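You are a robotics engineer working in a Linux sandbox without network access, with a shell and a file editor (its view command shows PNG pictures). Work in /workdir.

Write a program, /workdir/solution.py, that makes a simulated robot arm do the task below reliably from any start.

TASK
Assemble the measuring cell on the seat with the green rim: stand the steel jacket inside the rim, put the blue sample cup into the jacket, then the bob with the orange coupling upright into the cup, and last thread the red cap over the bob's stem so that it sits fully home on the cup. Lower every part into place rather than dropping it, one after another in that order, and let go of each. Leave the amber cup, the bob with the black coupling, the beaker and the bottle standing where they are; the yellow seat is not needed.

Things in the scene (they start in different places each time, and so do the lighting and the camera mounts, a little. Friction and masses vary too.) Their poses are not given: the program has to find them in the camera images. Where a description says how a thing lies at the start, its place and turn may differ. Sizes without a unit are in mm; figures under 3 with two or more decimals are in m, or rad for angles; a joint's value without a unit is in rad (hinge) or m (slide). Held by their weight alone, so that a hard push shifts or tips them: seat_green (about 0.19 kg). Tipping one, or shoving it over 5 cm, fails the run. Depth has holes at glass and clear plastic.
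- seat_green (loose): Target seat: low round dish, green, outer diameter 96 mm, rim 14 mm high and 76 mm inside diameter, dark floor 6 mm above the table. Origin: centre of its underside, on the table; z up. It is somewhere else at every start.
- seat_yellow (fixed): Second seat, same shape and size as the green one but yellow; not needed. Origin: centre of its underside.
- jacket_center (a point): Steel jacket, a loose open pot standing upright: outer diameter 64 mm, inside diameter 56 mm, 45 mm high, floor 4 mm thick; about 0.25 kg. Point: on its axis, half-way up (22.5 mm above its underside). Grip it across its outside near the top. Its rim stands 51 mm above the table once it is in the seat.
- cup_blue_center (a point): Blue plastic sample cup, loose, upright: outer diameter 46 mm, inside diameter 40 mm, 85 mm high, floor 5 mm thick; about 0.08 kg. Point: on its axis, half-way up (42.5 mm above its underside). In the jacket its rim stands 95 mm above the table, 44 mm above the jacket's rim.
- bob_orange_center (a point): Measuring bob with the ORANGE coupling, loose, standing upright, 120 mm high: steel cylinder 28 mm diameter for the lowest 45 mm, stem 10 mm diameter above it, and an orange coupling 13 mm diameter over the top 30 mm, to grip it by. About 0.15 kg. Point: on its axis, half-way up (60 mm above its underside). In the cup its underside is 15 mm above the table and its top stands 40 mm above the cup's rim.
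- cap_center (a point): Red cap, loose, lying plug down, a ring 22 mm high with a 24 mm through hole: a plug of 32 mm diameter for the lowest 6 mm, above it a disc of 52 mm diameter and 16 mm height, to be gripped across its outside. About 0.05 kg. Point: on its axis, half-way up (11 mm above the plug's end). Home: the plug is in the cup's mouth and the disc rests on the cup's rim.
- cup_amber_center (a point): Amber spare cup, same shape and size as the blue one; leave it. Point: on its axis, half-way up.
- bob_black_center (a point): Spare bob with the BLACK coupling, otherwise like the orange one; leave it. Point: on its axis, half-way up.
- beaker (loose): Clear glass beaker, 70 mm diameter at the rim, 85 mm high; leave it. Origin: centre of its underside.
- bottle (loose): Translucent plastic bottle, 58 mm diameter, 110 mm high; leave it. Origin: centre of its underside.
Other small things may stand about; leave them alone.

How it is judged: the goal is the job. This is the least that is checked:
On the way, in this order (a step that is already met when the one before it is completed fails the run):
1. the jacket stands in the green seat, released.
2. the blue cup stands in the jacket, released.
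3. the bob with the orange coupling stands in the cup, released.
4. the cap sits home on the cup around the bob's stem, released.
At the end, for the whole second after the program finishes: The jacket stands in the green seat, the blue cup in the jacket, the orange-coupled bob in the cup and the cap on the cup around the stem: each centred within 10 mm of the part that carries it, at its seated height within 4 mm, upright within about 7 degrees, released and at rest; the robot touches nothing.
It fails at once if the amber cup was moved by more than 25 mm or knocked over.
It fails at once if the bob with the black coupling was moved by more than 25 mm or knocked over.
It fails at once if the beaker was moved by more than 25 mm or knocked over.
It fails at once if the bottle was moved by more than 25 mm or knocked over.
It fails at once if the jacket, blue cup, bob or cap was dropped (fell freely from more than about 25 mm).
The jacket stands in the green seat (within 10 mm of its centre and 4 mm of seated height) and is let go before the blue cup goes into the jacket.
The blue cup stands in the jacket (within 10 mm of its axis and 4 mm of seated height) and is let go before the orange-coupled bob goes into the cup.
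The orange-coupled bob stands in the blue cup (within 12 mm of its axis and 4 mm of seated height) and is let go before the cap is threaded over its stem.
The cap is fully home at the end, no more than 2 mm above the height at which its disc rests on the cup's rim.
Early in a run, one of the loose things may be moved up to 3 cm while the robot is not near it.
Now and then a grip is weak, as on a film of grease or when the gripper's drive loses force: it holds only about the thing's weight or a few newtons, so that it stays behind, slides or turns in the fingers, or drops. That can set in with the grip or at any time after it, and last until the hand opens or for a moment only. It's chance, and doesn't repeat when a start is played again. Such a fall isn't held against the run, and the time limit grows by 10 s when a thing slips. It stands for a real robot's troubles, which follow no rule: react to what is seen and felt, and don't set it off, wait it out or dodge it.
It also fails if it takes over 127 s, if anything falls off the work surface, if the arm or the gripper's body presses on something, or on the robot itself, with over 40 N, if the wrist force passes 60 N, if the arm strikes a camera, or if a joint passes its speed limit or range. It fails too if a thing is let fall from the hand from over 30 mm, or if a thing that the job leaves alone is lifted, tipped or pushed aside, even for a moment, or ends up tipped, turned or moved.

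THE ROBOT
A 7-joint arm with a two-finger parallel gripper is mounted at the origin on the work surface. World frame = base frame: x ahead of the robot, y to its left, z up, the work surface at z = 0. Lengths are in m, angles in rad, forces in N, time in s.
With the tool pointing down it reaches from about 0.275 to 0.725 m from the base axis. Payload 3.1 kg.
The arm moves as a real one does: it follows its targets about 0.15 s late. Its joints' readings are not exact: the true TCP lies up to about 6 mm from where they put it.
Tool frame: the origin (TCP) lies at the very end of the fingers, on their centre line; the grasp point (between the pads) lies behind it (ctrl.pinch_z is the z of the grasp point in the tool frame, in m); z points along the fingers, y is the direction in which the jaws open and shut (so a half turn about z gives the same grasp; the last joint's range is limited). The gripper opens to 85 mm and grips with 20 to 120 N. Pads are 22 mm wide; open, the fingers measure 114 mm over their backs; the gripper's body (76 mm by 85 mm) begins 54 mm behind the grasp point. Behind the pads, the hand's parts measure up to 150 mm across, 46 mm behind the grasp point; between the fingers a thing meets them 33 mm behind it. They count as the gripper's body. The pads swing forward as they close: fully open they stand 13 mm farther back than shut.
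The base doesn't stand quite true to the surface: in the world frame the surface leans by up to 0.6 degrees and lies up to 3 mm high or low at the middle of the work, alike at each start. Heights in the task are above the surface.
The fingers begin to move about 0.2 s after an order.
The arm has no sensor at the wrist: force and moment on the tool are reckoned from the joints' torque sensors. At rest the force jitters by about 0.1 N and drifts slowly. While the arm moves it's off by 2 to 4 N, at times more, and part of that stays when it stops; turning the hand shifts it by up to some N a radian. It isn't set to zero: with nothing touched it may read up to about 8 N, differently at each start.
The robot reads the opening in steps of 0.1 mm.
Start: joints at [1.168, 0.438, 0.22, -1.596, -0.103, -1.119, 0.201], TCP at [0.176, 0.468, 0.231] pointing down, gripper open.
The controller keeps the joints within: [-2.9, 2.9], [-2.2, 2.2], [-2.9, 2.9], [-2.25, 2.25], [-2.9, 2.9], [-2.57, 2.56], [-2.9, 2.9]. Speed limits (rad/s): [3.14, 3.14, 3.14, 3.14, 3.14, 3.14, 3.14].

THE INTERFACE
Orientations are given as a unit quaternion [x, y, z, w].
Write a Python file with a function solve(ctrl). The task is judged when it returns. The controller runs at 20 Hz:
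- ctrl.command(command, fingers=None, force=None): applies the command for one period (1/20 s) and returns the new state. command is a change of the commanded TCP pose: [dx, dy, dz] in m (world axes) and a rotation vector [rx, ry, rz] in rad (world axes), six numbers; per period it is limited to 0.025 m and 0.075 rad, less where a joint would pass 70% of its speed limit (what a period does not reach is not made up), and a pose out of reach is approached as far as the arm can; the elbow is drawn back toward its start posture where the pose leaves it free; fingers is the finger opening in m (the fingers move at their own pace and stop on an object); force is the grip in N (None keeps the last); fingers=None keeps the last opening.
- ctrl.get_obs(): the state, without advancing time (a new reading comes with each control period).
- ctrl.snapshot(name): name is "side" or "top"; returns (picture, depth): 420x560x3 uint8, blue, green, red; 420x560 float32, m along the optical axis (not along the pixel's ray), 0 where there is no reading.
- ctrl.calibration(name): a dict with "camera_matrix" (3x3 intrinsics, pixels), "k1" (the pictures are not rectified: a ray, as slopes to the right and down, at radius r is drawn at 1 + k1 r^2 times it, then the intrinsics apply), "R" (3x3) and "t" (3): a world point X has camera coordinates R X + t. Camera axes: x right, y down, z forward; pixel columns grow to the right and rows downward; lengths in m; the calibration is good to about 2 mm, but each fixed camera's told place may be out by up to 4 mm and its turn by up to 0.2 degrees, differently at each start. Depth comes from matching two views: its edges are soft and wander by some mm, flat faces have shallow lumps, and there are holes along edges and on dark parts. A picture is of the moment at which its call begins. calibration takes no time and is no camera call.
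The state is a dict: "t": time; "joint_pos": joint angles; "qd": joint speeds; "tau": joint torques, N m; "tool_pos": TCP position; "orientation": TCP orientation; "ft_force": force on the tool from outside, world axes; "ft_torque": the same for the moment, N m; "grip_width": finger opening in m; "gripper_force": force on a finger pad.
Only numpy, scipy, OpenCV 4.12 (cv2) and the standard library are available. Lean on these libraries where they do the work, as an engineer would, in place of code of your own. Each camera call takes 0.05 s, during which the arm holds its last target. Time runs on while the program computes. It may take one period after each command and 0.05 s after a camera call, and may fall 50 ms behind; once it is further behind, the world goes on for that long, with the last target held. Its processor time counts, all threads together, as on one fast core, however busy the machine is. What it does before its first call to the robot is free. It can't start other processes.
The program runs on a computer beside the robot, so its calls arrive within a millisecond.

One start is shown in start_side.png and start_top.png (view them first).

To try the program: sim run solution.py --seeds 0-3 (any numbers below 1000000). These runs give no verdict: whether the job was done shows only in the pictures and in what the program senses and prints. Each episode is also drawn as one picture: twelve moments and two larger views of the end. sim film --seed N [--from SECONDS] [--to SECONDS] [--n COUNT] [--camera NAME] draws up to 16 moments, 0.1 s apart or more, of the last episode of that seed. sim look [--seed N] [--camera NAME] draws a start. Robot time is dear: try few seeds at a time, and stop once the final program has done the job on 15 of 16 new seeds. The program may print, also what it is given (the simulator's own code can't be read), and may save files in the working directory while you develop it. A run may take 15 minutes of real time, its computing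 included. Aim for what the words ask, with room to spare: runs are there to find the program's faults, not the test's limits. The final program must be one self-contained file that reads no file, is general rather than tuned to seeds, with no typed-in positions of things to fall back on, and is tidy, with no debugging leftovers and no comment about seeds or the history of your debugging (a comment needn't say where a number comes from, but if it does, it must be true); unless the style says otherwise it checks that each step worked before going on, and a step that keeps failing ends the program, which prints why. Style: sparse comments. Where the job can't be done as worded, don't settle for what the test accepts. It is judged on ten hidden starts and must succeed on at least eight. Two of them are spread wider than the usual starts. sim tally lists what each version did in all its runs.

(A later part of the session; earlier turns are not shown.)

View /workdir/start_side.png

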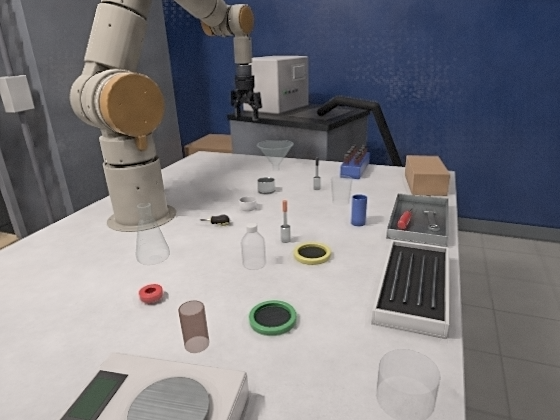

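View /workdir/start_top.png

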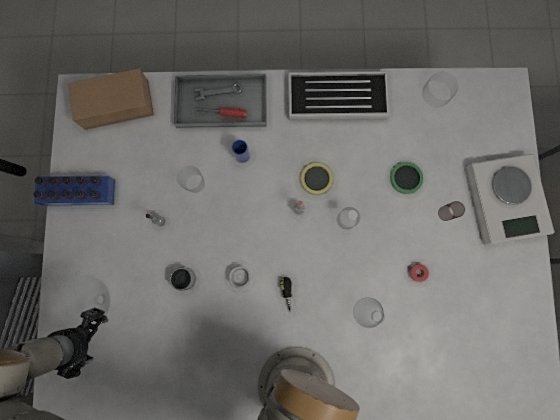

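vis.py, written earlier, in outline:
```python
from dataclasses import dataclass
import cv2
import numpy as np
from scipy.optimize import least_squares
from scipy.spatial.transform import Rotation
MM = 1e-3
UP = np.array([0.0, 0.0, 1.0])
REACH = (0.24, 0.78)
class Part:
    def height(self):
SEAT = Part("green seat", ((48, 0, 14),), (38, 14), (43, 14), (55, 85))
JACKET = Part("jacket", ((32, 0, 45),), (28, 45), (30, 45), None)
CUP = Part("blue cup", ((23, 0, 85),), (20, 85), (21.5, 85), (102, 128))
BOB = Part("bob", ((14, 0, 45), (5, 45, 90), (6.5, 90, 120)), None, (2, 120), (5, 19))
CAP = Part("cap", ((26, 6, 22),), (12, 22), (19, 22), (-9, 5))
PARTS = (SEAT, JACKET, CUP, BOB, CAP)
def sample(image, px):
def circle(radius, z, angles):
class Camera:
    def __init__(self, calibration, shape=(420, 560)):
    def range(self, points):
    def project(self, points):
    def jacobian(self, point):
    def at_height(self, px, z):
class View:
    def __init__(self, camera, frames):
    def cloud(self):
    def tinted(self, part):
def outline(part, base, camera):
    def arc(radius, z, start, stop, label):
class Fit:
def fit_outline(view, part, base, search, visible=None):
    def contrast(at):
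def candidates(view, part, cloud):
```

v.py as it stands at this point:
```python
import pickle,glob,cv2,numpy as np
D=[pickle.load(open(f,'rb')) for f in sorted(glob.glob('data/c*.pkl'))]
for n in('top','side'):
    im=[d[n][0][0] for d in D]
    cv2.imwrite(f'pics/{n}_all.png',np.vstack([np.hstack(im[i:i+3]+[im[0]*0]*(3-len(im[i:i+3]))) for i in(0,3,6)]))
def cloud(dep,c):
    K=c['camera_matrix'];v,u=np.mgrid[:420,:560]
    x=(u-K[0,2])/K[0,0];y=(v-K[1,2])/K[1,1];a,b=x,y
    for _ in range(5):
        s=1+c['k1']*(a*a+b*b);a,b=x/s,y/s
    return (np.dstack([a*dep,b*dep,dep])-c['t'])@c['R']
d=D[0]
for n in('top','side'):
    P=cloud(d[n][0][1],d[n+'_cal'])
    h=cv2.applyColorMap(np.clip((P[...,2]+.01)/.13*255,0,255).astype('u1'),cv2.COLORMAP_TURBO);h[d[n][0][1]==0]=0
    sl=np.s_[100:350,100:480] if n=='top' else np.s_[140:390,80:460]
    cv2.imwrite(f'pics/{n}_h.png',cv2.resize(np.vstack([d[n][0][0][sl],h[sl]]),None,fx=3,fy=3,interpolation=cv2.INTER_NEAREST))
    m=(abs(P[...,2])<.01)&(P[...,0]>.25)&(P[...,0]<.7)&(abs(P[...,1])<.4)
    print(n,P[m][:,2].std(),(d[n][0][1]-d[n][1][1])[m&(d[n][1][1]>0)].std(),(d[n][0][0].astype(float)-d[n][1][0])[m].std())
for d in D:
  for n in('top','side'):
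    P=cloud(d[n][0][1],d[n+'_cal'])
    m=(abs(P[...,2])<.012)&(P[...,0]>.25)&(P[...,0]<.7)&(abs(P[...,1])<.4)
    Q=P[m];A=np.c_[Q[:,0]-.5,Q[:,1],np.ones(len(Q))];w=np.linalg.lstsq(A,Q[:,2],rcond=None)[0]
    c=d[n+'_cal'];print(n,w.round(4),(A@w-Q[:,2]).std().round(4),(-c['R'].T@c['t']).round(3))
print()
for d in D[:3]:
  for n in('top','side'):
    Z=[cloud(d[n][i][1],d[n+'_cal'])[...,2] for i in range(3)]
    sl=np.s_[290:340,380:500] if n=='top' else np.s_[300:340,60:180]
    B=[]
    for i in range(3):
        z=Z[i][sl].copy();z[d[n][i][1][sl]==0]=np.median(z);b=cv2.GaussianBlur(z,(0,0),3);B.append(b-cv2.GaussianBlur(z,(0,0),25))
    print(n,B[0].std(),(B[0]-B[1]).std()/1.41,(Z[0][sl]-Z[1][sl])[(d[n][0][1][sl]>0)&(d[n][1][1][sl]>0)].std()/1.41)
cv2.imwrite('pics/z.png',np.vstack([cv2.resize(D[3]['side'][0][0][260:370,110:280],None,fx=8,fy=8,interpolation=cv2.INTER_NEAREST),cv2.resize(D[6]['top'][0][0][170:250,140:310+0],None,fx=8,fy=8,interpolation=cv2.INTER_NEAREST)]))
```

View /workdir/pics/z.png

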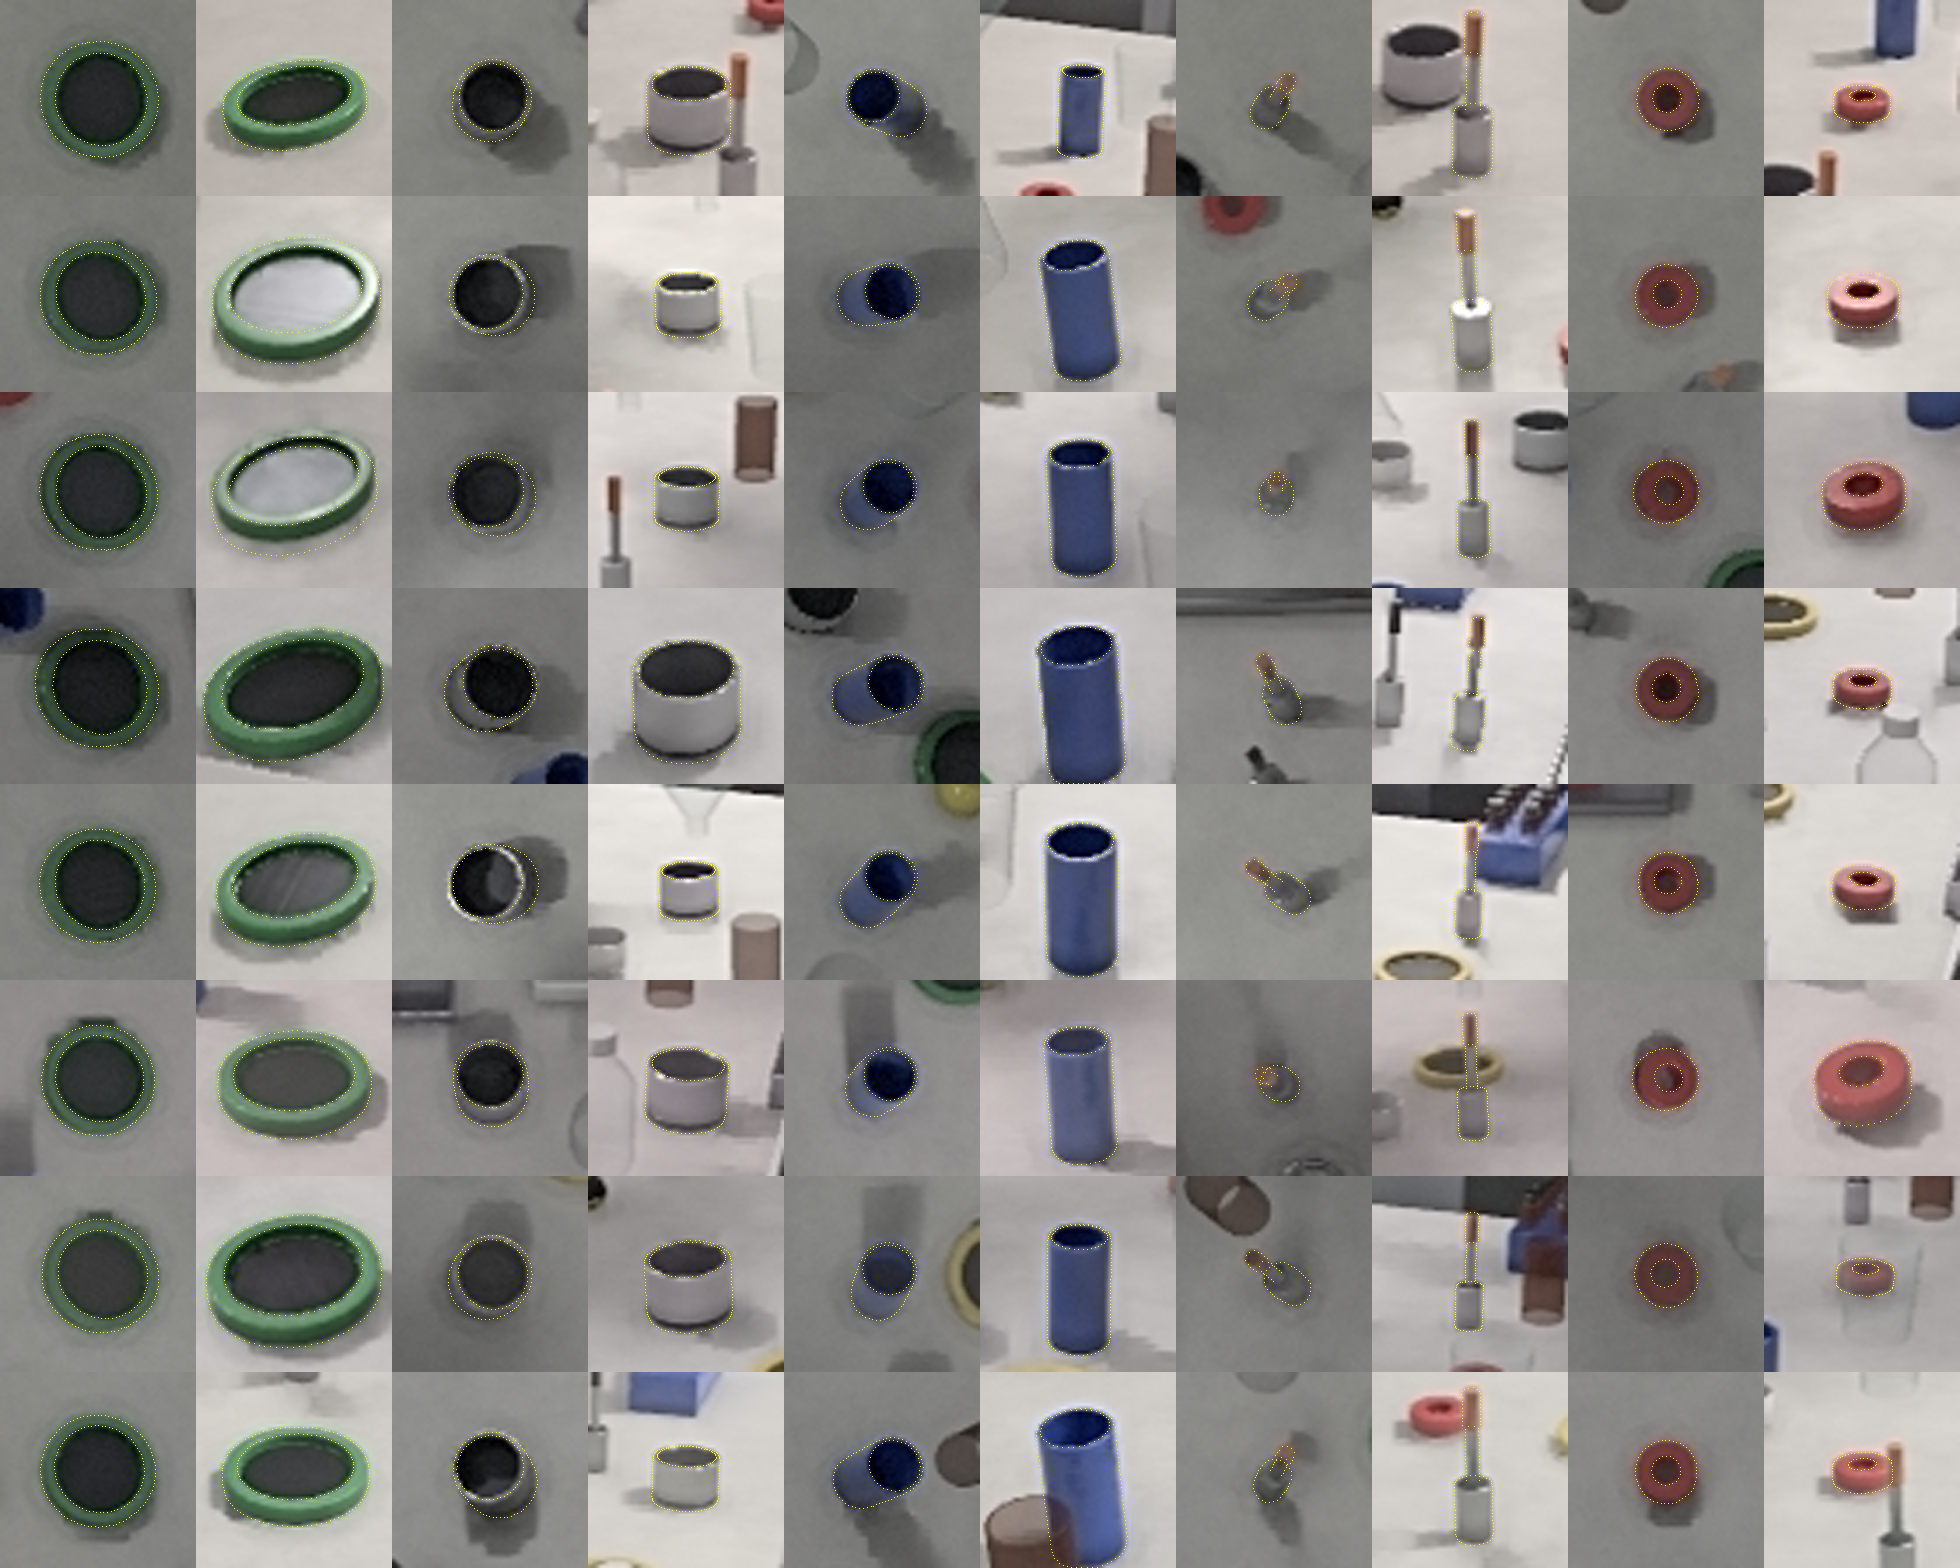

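```bash
cd /workdir; cat > rec.py <<'E'


_solve = solve
class _Rec:
    def __init__(s, c):
        s.c = c; s.pinch_z = c.pinch_z; s.log = []; s.snaps = []; s.cal = {n: c.calibration(n) for n in ('top', 'side')}
    def command(s, cmd, fingers=None, force=None):
        o = s.c.command(cmd, fingers=fingers, force=force); s.log.append((np.array(cmd), fingers, force, o)); return o
    def get_obs(s): return s.c.get_obs()
    def calibration(s, n): return s.cal[n]
    def snapshot(s, n):
        o = s.c.get_obs(); r = s.c.snapshot(n); s.snaps.append((n, o, r)); return r
def solve(ctrl):
    import pickle, traceback
    r = _Rec(ctrl)
    try: _solve(r)
    except Exception: traceback.print_exc(file=__import__('sys').stdout)
    name = '/workdir/data/r_%06d.pkl' % (abs(r.cal['top']['t'][0]) * 1e7 % 1e6)
    print('end', ctrl.get_obs()['t'], name)
    pickle.dump((r.cal, r.log, r.snaps), open(name, 'wb'))
E
cat > exp_body.py <<'E'
def level(v):
    P=v.cloud()[::4,::4];m=v.valid[::4,::4]&(abs(P[...,2])<.015)&(P[...,0]>.2)&(P[...,0]<.7)&(abs(P[...,1])<.5)
    Q=P[m].astype(float)
    for tol in(.006,.004,.004):
        A=np.c_[Q[:,:2],np.ones(len(Q))];w=np.linalg.lstsq(A,Q[:,2],rcond=None)[0];Q=Q[abs(A@w-Q[:,2])<tol]
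    return w
def solve(ctrl):
    top=View(Camera(ctrl.calibration('top')),[ctrl.snapshot('top') for _ in range(3)])
    [ctrl.snapshot('side') for _ in range(3)]
    w=level(top)
    J=max((refine(top,JACKET,c+UP*(w@[*c[:2],1])) for c in candidates(top,JACKET,top.cloud())),key=lambda r:r[1].support)[0]
    print(J)
    def wait(n,f=None,force=None):
        for _ in range(n):ctrl.command([0]*6,f,force)
    def go(p,yaw,T):
        o=ctrl.get_obs();R=Rotation.from_euler('z',yaw)*Rotation.from_euler('x',np.pi)
        d=np.r_[p-o['tool_pos'],(R*Rotation.from_quat(o['orientation']).inv()).as_rotvec()]
        s=np.linspace(0,1,int(T*20)+1);s=s*s*(3-2*s)
        for k in np.diff(s):ctrl.command(d*k)
        wait(10)
    def look():
        for n in('top','side'):ctrl.snapshot(n)
    yaw=0.3
    go(J+UP*.22,yaw,3);go(J+UP*.08,yaw,1.2);go(J+UP*.08,yaw,.3);look()
    go(J+UP*.018,yaw,2);look();wait(25,0.0,40);look()
    go(J+UP*.22,yaw,1.5);look()
    for p,y in(((.45,-.3),.3),((.45,-.3),-1.),((.6,-.1),-1.),((.62,.1),.3),((.4,.3),.3)):
        go(np.r_[p,.22],y,2.2);look()
    go(J+UP*.22,yaw,2.5);go(J+UP*.024,yaw,1.8)
    f0=ctrl.get_obs()['ft_force'][2]
    for _ in range(50):
        if ctrl.command([0,0,-.0004,0,0,0])['ft_force'][2]-f0>8:break
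    wait(15);look();wait(20,.085);go(J+UP*.2,yaw,1.2);look();wait(30,0.);look();wait(20,.04)
E
cat vis.py exp_body.py rec.py > exp.py; time sim run exp.py --seeds 0-2; ls pics
```

```text
seed 0: ran (40.15 s, 0.1 s of it while the program computed)
  peaks (forces smoothed over 0.04 s; joint_speed as a share of its limit): {'wrist_N': 25.5, 'joint_speed': 0.3}
  printed:
    [0.35895074 0.22453852 0.0061318 ]
    end 38.75 /workdir/data/r_269220.pkl
seed 1: stopped at 8.07 s: the force at the wrist passed 60 N (8.07 s)
  peaks (forces smoothed over 0.04 s; joint_speed as a share of its limit): {'wrist_N': 61.33, 'joint_speed': 0.14}
  printed:
    [0.4267424  0.2639972  0.00245813]
seed 2: ran (40.4 s, 0.05 s of it while the program computed)
  peaks (forces smoothed over 0.04 s; joint_speed as a share of its limit): {'wrist_N': 25.14, 'joint_speed': 0.36}
  printed:
    [ 5.32540261e-01 -3.27912070e-01  4.09626102e-04]
    end 39.05 /workdir/data/r_589604.pkl
seed 0 drawn, picture: /workdir/pics/film_11_0.png
seed 1 drawn, picture: /workdir/pics/film_11_1.png
seed 2 drawn, picture: /workdir/pics/film_11_2.png
3 run
film_11_0.png
film_11_1.png
film_11_2.png
side_all.png
side_h.png
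top_all.png
top_h.png
z.png

real	0m46.569s
user	0m0.026s
sys	0m0.005s
```

View /workdir/pics/film_11_1.png

```bash
cd /workdir; cat > plot.py <<'E'
import numpy as np,cv2
def plot(t,panels,name,W=1800,H=190):
    out=[]
    for title,Y in panels:
        Y=np.array(Y,float).reshape(len(t),-1);im=np.full((H,W,3),255,'u1');lo,hi=Y.min(),Y.max()+1e-9
        X=((t-t[0])/(t[-1]-t[0])*(W-70)+60)
        for s in range(int(t[0])+1,int(t[-1])+1,1 if t[-1]-t[0]<45 else 2):
            x=int((s-t[0])/(t[-1]-t[0])*(W-70)+60);cv2.line(im,(x,0),(x,H),(230,)*3);cv2.putText(im,str(s),(x,H-2),0,.35,(0,0,0))
        for v in np.linspace(lo,hi,5):
            y=int(H-15-(v-lo)/(hi-lo)*(H-30));cv2.line(im,(60,y),(W,y),(220,)*3);cv2.putText(im,'%.3g'%v,(0,y),0,.4,(0,0,0))
        for k in range(Y.shape[1]):
            cv2.polylines(im,[np.c_[X,H-15-(Y[:,k]-lo)/(hi-lo)*(H-30)].astype('i4')],False,[(0,0,255),(0,160,0),(255,0,0),(0,0,0)][k%4],1,cv2.LINE_AA)
        cv2.putText(im,title,(70,12),0,.5,(0,0,0));out.append(im)
    cv2.imwrite(name,np.vstack(out))
E
cat > a1.py <<'E'
import pickle,sys
from plot import *
from scipy.spatial.transform import Rotation as Ro
cal,log,snaps=pickle.load(open('data/r_269220.pkl','rb'))
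g=lambda k:np.array([l[3][k] for l in log]);t=g('t');C=np.cumsum([l[0] for l in log],0)[:,:3]+[.176,.468,.231]
P=g('tool_pos');lag=np.r_[C[:1].repeat(2,0),C[:-2]]*.5+.5*np.r_[C[:1].repeat(3,0),C[:-3]]
zax=Ro.from_quat(g('orientation')).as_matrix()[:,:2,2]
plot(t,[('pos',P),('meas-lagcmd',(P-lag)*1e3),('tilt',zax),('F',g('ft_force')),('M',g('ft_torque')),('w',g('grip_width')*1e3),('gf',g('gripper_force')),('q7',g('joint_pos')[:,6])],'pics/z.png')
for l,c in zip(log,C):
    o=l[3]
    if 30.7<o['t']<33.5 or 8.7<o['t']<10.2:print('%.2f'%o['t'],(c[2]*1e3).round(1),(o['tool_pos']*1e3).round(2),o['ft_force'].round(1),o['ft_torque'].round(2),round(o['grip_width'],4),round(o['gripper_force'],1))
E
python3 a1.py
```

View /workdir/pics/z.png

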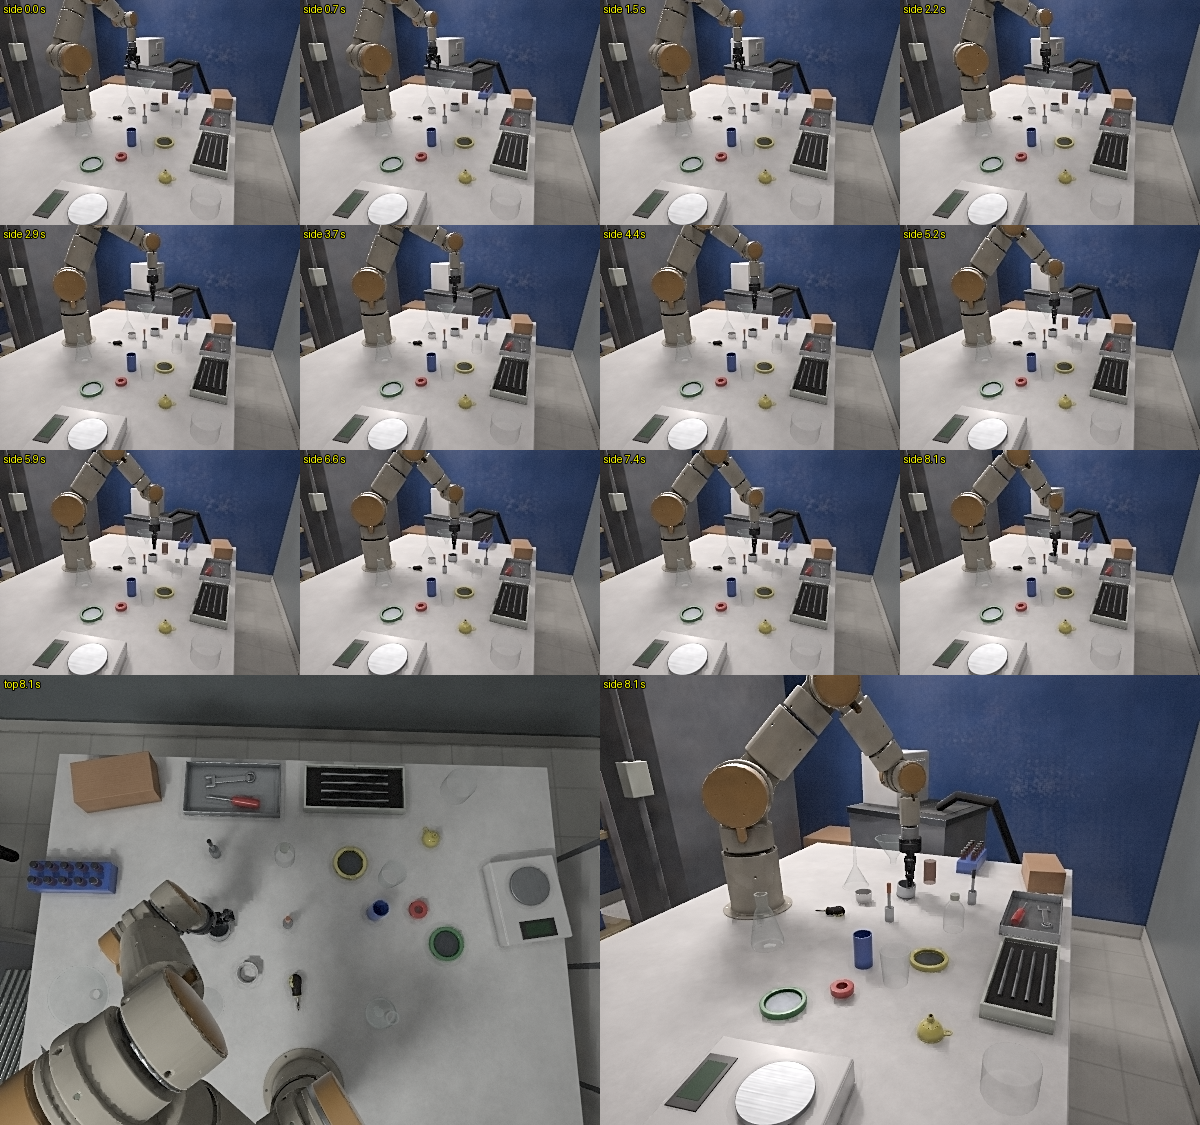

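```text
8.75 24.4 [359.46 224.73  24.79] [ 6.  -1.8 -1.2] [-0.38 -1.01 -0.29] 0.0854 0.0
8.80 24.4 [359.45 224.69  24.76] [ 6.1 -1.9 -1.2] [-0.38 -1.01 -0.29] 0.0854 0.0
8.85 24.4 [359.43 224.66  24.74] [ 6.  -1.8 -1.1] [-0.37 -1.01 -0.28] 0.0854 0.0
8.90 24.4 [359.42 224.62  24.72] [ 6.  -1.8 -1.2] [-0.38 -1.   -0.29] 0.0854 0.0
9.05 24.4 [359.39 224.53  24.68] [ 5.9 -2.  -1.2] [-0.41 -0.98 -0.27] 0.0854 0.0
9.10 24.4 [359.39 224.51  24.66] [ 5.8 -2.  -1.2] [-0.41 -0.98 -0.27] 0.0854 0.0
9.15 24.4 [359.39 224.49  24.66] [ 5.9 -2.  -1.1] [-0.4  -0.97 -0.27] 0.0854 0.0
9.20 24.4 [359.39 224.47  24.66] [ 5.9 -2.  -1.1] [-0.41 -0.98 -0.28] 0.0854 0.0
9.25 24.4 [359.38 224.46  24.65] [ 5.9 -2.  -1. ] [-0.41 -0.98 -0.27] 0.0799 0.0
9.30 24.4 [359.23 224.48  24.62] [ 5.9 -2.1 -0.9] [-0.4  -0.98 -0.28] 0.0732 0.0
9.35 24.4 [359.14 224.4   24.6 ] [ 7.4 -4.2  2.8] [-1.17 -1.41 -0.33] 0.0663 2.1
9.40 24.4 [359.85 224.76  25.21] [ 6.8 -1.9 -1.9] [-0.46 -1.02 -0.26] 0.0622 44.5
9.45 24.4 [359.8  224.78  25.04] [ 1.9 -1.6 21.1] [-0.19 -0.08 -0.24] 0.0622 46.6
9.50 24.4 [359.78 224.79  25.08] [ 4.9 -2.  12.3] [-0.3  -0.74 -0.3 ] 0.0622 45.9
9.55 24.4 [359.79 224.78  25.09] [ 4.4 -0.7 11.6] [-0.01 -0.64 -0.27] 0.0622 45.8
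9.60 24.4 [359.79 224.78  25.08] [ 4.3 -1.5 14.4] [-0.14 -0.61 -0.29] 0.0622 46.1
9.65 24.4 [359.79 224.78  25.08] [ 4.3 -1.3 13.7] [-0.1  -0.61 -0.29] 0.0622 46.0
9.70 24.4 [359.79 224.79  25.09] [ 5.  -1.4 12.6] [-0.17 -0.76 -0.29] 0.0622 45.9
9.75 24.4 [359.79 224.79  25.09] [ 5.1 -1.5 12.7] [-0.17 -0.77 -0.27] 0.0622 45.9
9.80 24.4 [359.79 224.78  25.09] [ 5.2 -1.3 12.4] [-0.16 -0.8  -0.28] 0.0622 45.9
9.85 24.4 [359.78 224.78  25.09] [ 5.4 -1.3 12.1] [-0.15 -0.83 -0.29] 0.0622 45.9
9.90 24.4 [359.79 224.79  25.09] [ 5.4 -1.3 11.9] [-0.15 -0.85 -0.28] 0.0622 45.8
9.95 24.4 [359.78 224.78  25.09] [ 5.5 -1.3 11.7] [-0.15 -0.87 -0.28] 0.0622 45.8
10.00 24.4 [359.78 224.79  25.09] [ 5.6 -1.3 11.5] [-0.15 -0.89 -0.28] 0.0622 45.8
10.05 24.4 [359.78 224.79  25.09] [ 5.7 -1.3 11.1] [-0.15 -0.91 -0.28] 0.0622 45.8
10.10 24.4 [359.78 224.79  25.09] [ 5.8 -1.2 11. ] [-0.13 -0.93 -0.28] 0.0622 45.7
10.15 24.4 [359.78 224.78  25.09] [ 6.  -1.2 10.6] [-0.13 -0.96 -0.28] 0.0622 45.7
30.75 66.4 [359.22 226.36  85.97] [ 4.6 -1.2 -2.7] [-0.25 -0.77 -0.22] 0.0622 44.3
30.80 60.1 [359.23 226.37  78.67] [ 5.8 -1.9 -2.9] [-0.38 -0.96 -0.27] 0.0622 44.3
30.85 54.2 [359.23 226.38  71.67] [ 6.  -2.  -2.5] [-0.39 -1.01 -0.3 ] 0.0622 44.3
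30.90 48.9 [359.23 226.39  65.03] [ 5.3 -2.4 -2.4] [-0.44 -0.88 -0.25] 0.0622 44.3
30.95 44.1 [359.22 226.39  58.8 ] [ 4.8 -2.2 -3.2] [-0.43 -0.8  -0.23] 0.0622 44.3
31.00 39.9 [359.21 226.39  53.02] [ 5.8 -2.6 -3.5] [-0.54 -0.98 -0.28] 0.0622 44.3
31.05 36.4 [359.22 226.3   47.78] [ 5.7 -2.8 -4.2] [-0.59 -0.94 -0.27] 0.0622 44.3
31.10 33.5 [359.24 226.04  43.21] [ 5.1 -2.1 -3.5] [-0.43 -0.85 -0.24] 0.0622 44.3
31.15 31.4 [359.25 225.77  39.32] [ 6.3 -2.5 -3.3] [-0.49 -1.05 -0.3 ] 0.0622 44.3
31.20 30.1 [359.26 225.57  36.1 ] [ 6.2 -2.2 -4.1] [-0.47 -1.03 -0.29] 0.0622 44.3
31.25 29.7 [359.29 225.45  33.59] [ 6.7 -2.2 -4.6] [-0.49 -1.11 -0.32] 0.0622 44.3
31.30 29.7 [359.36 225.36  31.84] [ 6.7 -2.3 -4.7] [-0.53 -1.13 -0.32] 0.0622 44.3
31.35 29.7 [359.47 225.26  30.84] [ 6.7 -2.4 -4.4] [-0.54 -1.11 -0.32] 0.0622 44.3
31.40 29.7 [359.59 225.1   30.44] [ 6.7 -2.3 -4.3] [-0.52 -1.12 -0.32] 0.0622 44.3
31.45 29.7 [359.76 224.97  30.36] [ 6.6 -2.3 -4.2] [-0.52 -1.1  -0.31] 0.0622 44.3
31.50 29.7 [359.87 224.81  30.38] [ 6.5 -2.3 -4.2] [-0.52 -1.08 -0.3 ] 0.0622 44.3
31.55 29.7 [359.89 224.6   30.37] [ 6.4 -2.3 -4. ] [-0.51 -1.07 -0.29] 0.0622 44.3
31.60 29.7 [359.62 224.47  30.28] [ 6.4 -2.3 -4.1] [-0.5  -1.06 -0.3 ] 0.0622 44.3
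31.65 29.7 [359.18 224.33  30.1 ] [ 6.1 -2.4 -3.8] [-0.51 -1.01 -0.29] 0.0622 44.3
31.70 29.7 [358.9  224.2   29.95] [ 6.5 -2.2 -4. ] [-0.49 -1.08 -0.3 ] 0.0622 44.3
31.75 29.7 [358.63 224.04  29.82] [ 6.3 -2.3 -3.9] [-0.5  -1.05 -0.3 ] 0.0622 44.3
31.80 29.3 [358.37 223.89  29.69] [ 6.3 -2.4 -3.7] [-0.49 -1.06 -0.3 ] 0.0622 44.3
31.85 28.9 [358.26 223.83  29.59] [ 6.3 -2.4 -3.7] [-0.51 -1.07 -0.31] 0.0622 44.3
31.90 28.5 [358.56 224.08  29.5 ] [ 6.7 -2.4 -3.8] [-0.51 -1.13 -0.32] 0.0622 44.3
31.95 28.1 [358.77 224.27  29.29] [ 6.4 -2.5 -3.8] [-0.52 -1.08 -0.31] 0.0622 44.3
32.00 27.7 [359.08 224.57  28.95] [ 6.7 -2.1 -3.9] [-0.45 -1.11 -0.31] 0.0622 44.3
32.05 27.3 [359.23 224.74  28.57] [ 6.6 -2.1 -3.6] [-0.45 -1.09 -0.31] 0.0622 44.3
32.10 26.9 [359.24 224.76  28.16] [ 6.6 -2.2 -3.8] [-0.46 -1.1  -0.31] 0.0622 44.3
32.15 26.5 [359.27 224.79  27.76] [ 6.5 -2.4 -3.6] [-0.51 -1.08 -0.31] 0.0622 44.3
32.20 26.1 [359.33 224.85  27.37] [ 6.4 -2.3 -3.6] [-0.49 -1.07 -0.3 ] 0.0622 44.3
32.25 25.7 [359.39 224.9   26.99] [ 6.4 -2.3 -3.6] [-0.48 -1.05 -0.29] 0.0622 44.3
32.30 25.3 [359.44 224.95  26.61] [ 6.5 -2.1 -3.4] [-0.44 -1.07 -0.3 ] 0.0622 44.3
32.35 24.9 [359.48 224.99  26.23] [ 6.1 -1.9 -3.5] [-0.41 -1.02 -0.29] 0.0622 44.3
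32.40 24.5 [359.5  225.02  25.84] [ 6.3 -1.8 -3.5] [-0.38 -1.06 -0.3 ] 0.0622 44.3
32.45 24.1 [359.52 225.02  25.45] [ 6.3 -1.9 -3.8] [-0.43 -1.04 -0.3 ] 0.0622 44.3
32.50 23.7 [359.54 225.02  25.11] [ 3.6 -1.2  8.1] [-0.23 -0.53 -0.28] 0.0622 45.4
32.55 23.7 [359.72 225.05  25.09] [ 2.8 -2.  12.5] [-0.35 -0.34 -0.28] 0.0622 45.8
32.60 23.7 [359.73 225.05  25.06] [ 1.1 -2.  17.7] [-0.3  -0.01 -0.28] 0.0622 46.3
32.65 23.7 [359.73 225.06  25.04] [ 0.1 -2.  21.2] [-0.27  0.21 -0.27] 0.0622 46.6
32.70 23.7 [359.73 225.06  25.04] [ 0.  -2.2 22. ] [-0.31  0.23 -0.27] 0.0622 46.6
32.75 23.7 [359.73 225.06  25.04] [-0.2 -2.1 22.2] [-0.29  0.26 -0.28] 0.0622 46.7
32.80 23.7 [359.76 225.06  25.04] [ 0.2 -2.5 21.8] [-0.38  0.14 -0.28] 0.0622 46.7
32.85 23.7 [359.93 225.06  25.04] [ 0.3 -2.1 21.5] [-0.3   0.15 -0.27] 0.0622 46.6
32.90 23.7 [359.98 225.07  25.04] [ 0.5 -2.5 21. ] [-0.37  0.11 -0.26] 0.0622 46.6
32.95 23.7 [359.98 225.06  25.04] [ 0.2 -2.4 21.4] [-0.37  0.18 -0.24] 0.0622 46.6
33.00 23.7 [359.98 225.07  25.04] [ 0.2 -2.5 21.6] [-0.38  0.18 -0.25] 0.0622 46.6
33.05 23.7 [359.98 225.06  25.04] [ 0.  -2.5 21.8] [-0.4   0.22 -0.25] 0.0622 46.6
33.10 23.7 [359.99 225.07  25.04] [-0.1 -2.6 22. ] [-0.41  0.24 -0.24] 0.0622 46.7
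33.15 23.7 [359.99 225.07  25.04] [-0.2 -2.6 22.2] [-0.42  0.25 -0.25] 0.0622 46.7
33.20 23.7 [359.99 225.07  25.04] [-0.4 -2.7 22.4] [-0.42  0.27 -0.24] 0.0622 46.7
33.25 23.7 [359.99 225.07  25.04] [-0.5 -2.7 22.6] [-0.45  0.29 -0.24] 0.0622 46.7
33.40 23.7 [359.98 225.07  25.03] [-0.7 -2.8 22.9] [-0.46  0.35 -0.25] 0.0622 46.7
33.45 23.7 [359.98 225.07  25.03] [-0.7 -2.8 23. ] [-0.47  0.36 -0.25] 0.0622 46.7
```

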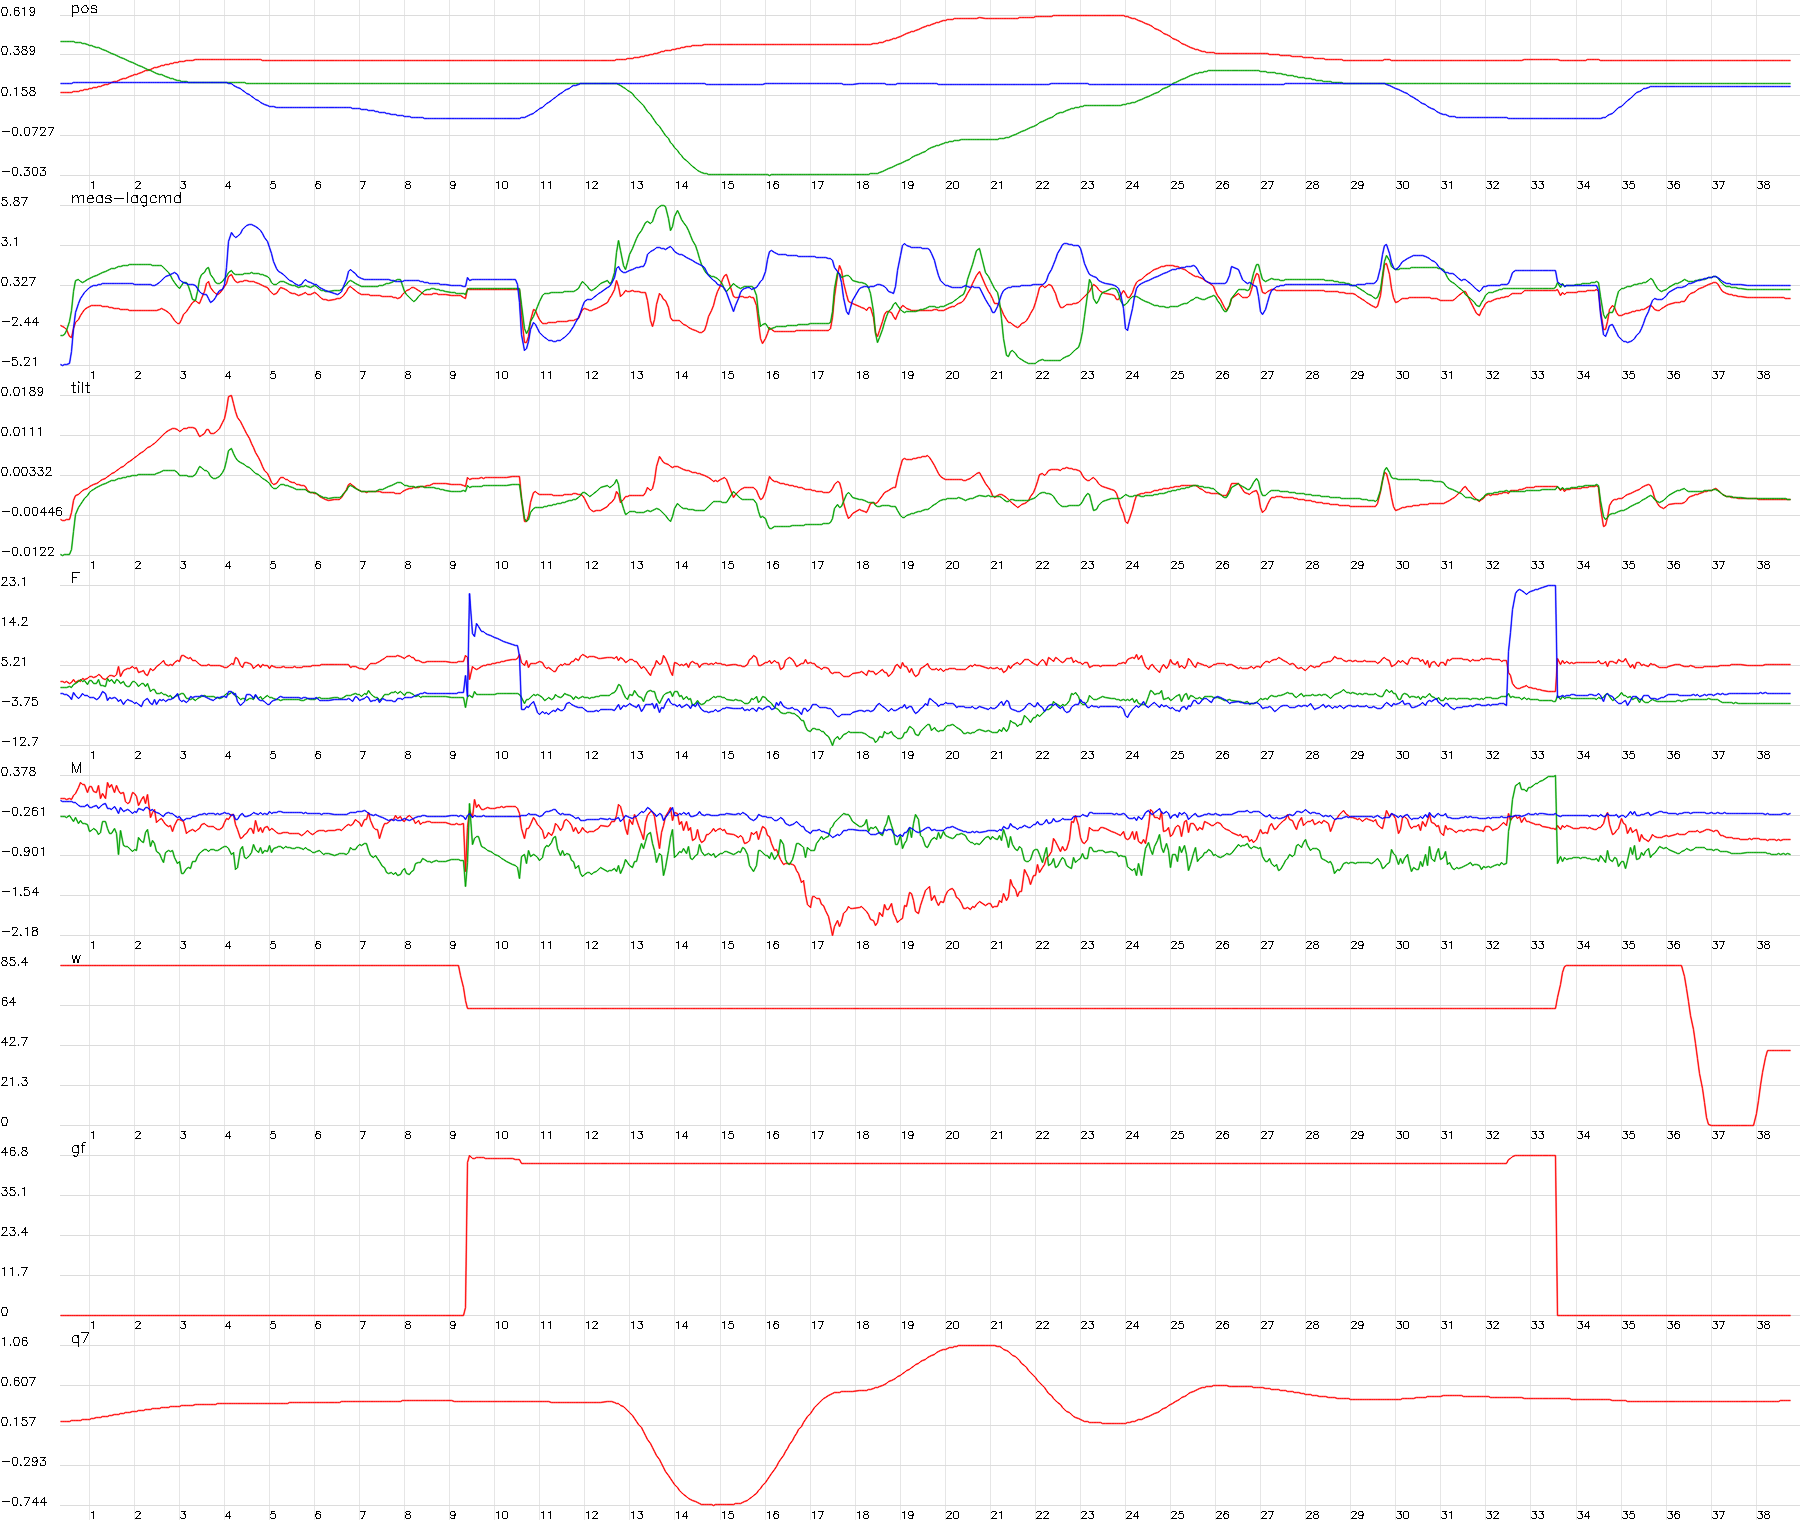

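```bash
cd /workdir; cat > a2.py <<'E'
import pickle
from vis import *
exec(open('exp_body.py').read())
rows=[]
for f in('269220','589604'):
    cal,log,snaps=pickle.load(open(f'data/r_{f}.pkl','rb'))
    cams={n:Camera(cal[n]) for n in cal}
    V={'top':View(cams['top'],[s[2] for s in snaps[:3]]),'side':View(cams['side'],[s[2] for s in snaps[3:6]])}
    W={n:level(V[n]) for n in V};print(W)
    ims=[]
    z0=None
    for i,(n,o,fr) in enumerate(snaps[6:]):
        v=View(cams[n],[fr]);p=o['tool_pos'];held=o['gripper_force']>5
        base=p-UP*.019
        if held and n=='side':
            ft=fit_outline(v,JACKET,base,.015);b=cams[n].at_height(ft.px,base[2]+W['side'][2]-W['top'][2]+(W['side']-W['top'])[:2]@p[:2])
            to=cams[n].centre-b;a=np.arctan2(to[1],to[0]);pts=np.vstack([circle(32,z,a+np.linspace(-.6,.6,9)) for z in(8,11,14)])+b
            dd=np.median(sample(v.depth,cams[n].project(pts))-cams[n].range(pts))
            print('%.1f'%o['t'],p.round(3),((b-base)*1e3).round(1),round(ft.support,2),'depth res %.1f'%(dd*1e3))
        c=cams[n].project(p).round().astype(int)-[40,50]
        if i//2 in(0,2,4,5,6,7,11,12):ims.append(cv2.resize(fr[0][c[1]:c[1]+80,c[0]:c[0]+80],None,fx=3,fy=3,interpolation=cv2.INTER_CUBIC))
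    rows+= [np.hstack(ims[::2]),np.hstack(ims[1::2])]
cv2.imwrite('pics/z.png',np.vstack(rows))
E
python3 a2.py
```

View /workdir/pics/z.png

```text
{'top': array([-0.01073335,  0.00483045,  0.00888742]), 'side': array([-0.01143737,  0.00732559,  0.00689268])}
10.3 [0.36  0.225 0.025] [-1.3 -0.7 -1.7] 0.83 depth res 1.1
12.4 [0.358 0.225 0.225] [-3.7  5.2 -1.7] 0.62 depth res -3.2
15.2 [ 0.452 -0.301  0.219] [ 4.6  0.8 -3.1] 0.7 depth res 3.1
18.0 [ 0.449 -0.3    0.221] [ 5.1 -1.4 -3.1] 0.82 depth res 3.6
20.8 [ 0.602 -0.098  0.22 ] [ 2.3 -1.2 -2.7] 0.86 depth res 3.7
23.6 [0.619 0.098 0.221] [-0.4  3.2 -2.2] 0.75 depth res 1.8
26.4 [0.4   0.3   0.222] [-4.7  7.4 -1.5] 0.68 depth res -4.3
33.3 [0.36  0.225 0.025] [-1.5 -0.5 -1.7] 0.82 depth res 0.8
{'top': array([-0.00831925,  0.00623263,  0.00688521]), 'side': array([-0.00548481,  0.00616206,  0.00543716])}
10.3 [ 0.533 -0.328  0.018] [1.5 5.4 0.1] 0.7 depth res -1.4
12.4 [ 0.532 -0.327  0.22 ] [1.3 5.7 0.1] 0.79 depth res -2.0
15.2 [ 0.45  -0.301  0.22 ] [ 1.7  5.  -0.2] 0.7 depth res -1.0
18.0 [ 0.45  -0.299  0.218] [ 5.   8.5 -0.2] 0.7 depth res 1.3
20.8 [ 0.601 -0.098  0.222] [ 3.6 10.   0.3] 0.71 depth res 0.7
23.6 [0.619 0.097 0.22 ] [-1.6  7.3  0.3] 0.66 depth res -2.7
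26.4 [0.4   0.3   0.222] [-7.2 11.1 -0.3] 0.71 depth res -9.3
33.6 [ 0.533 -0.329  0.018] [1.5 5.5 0.1] 0.77 depth res -1.0
```

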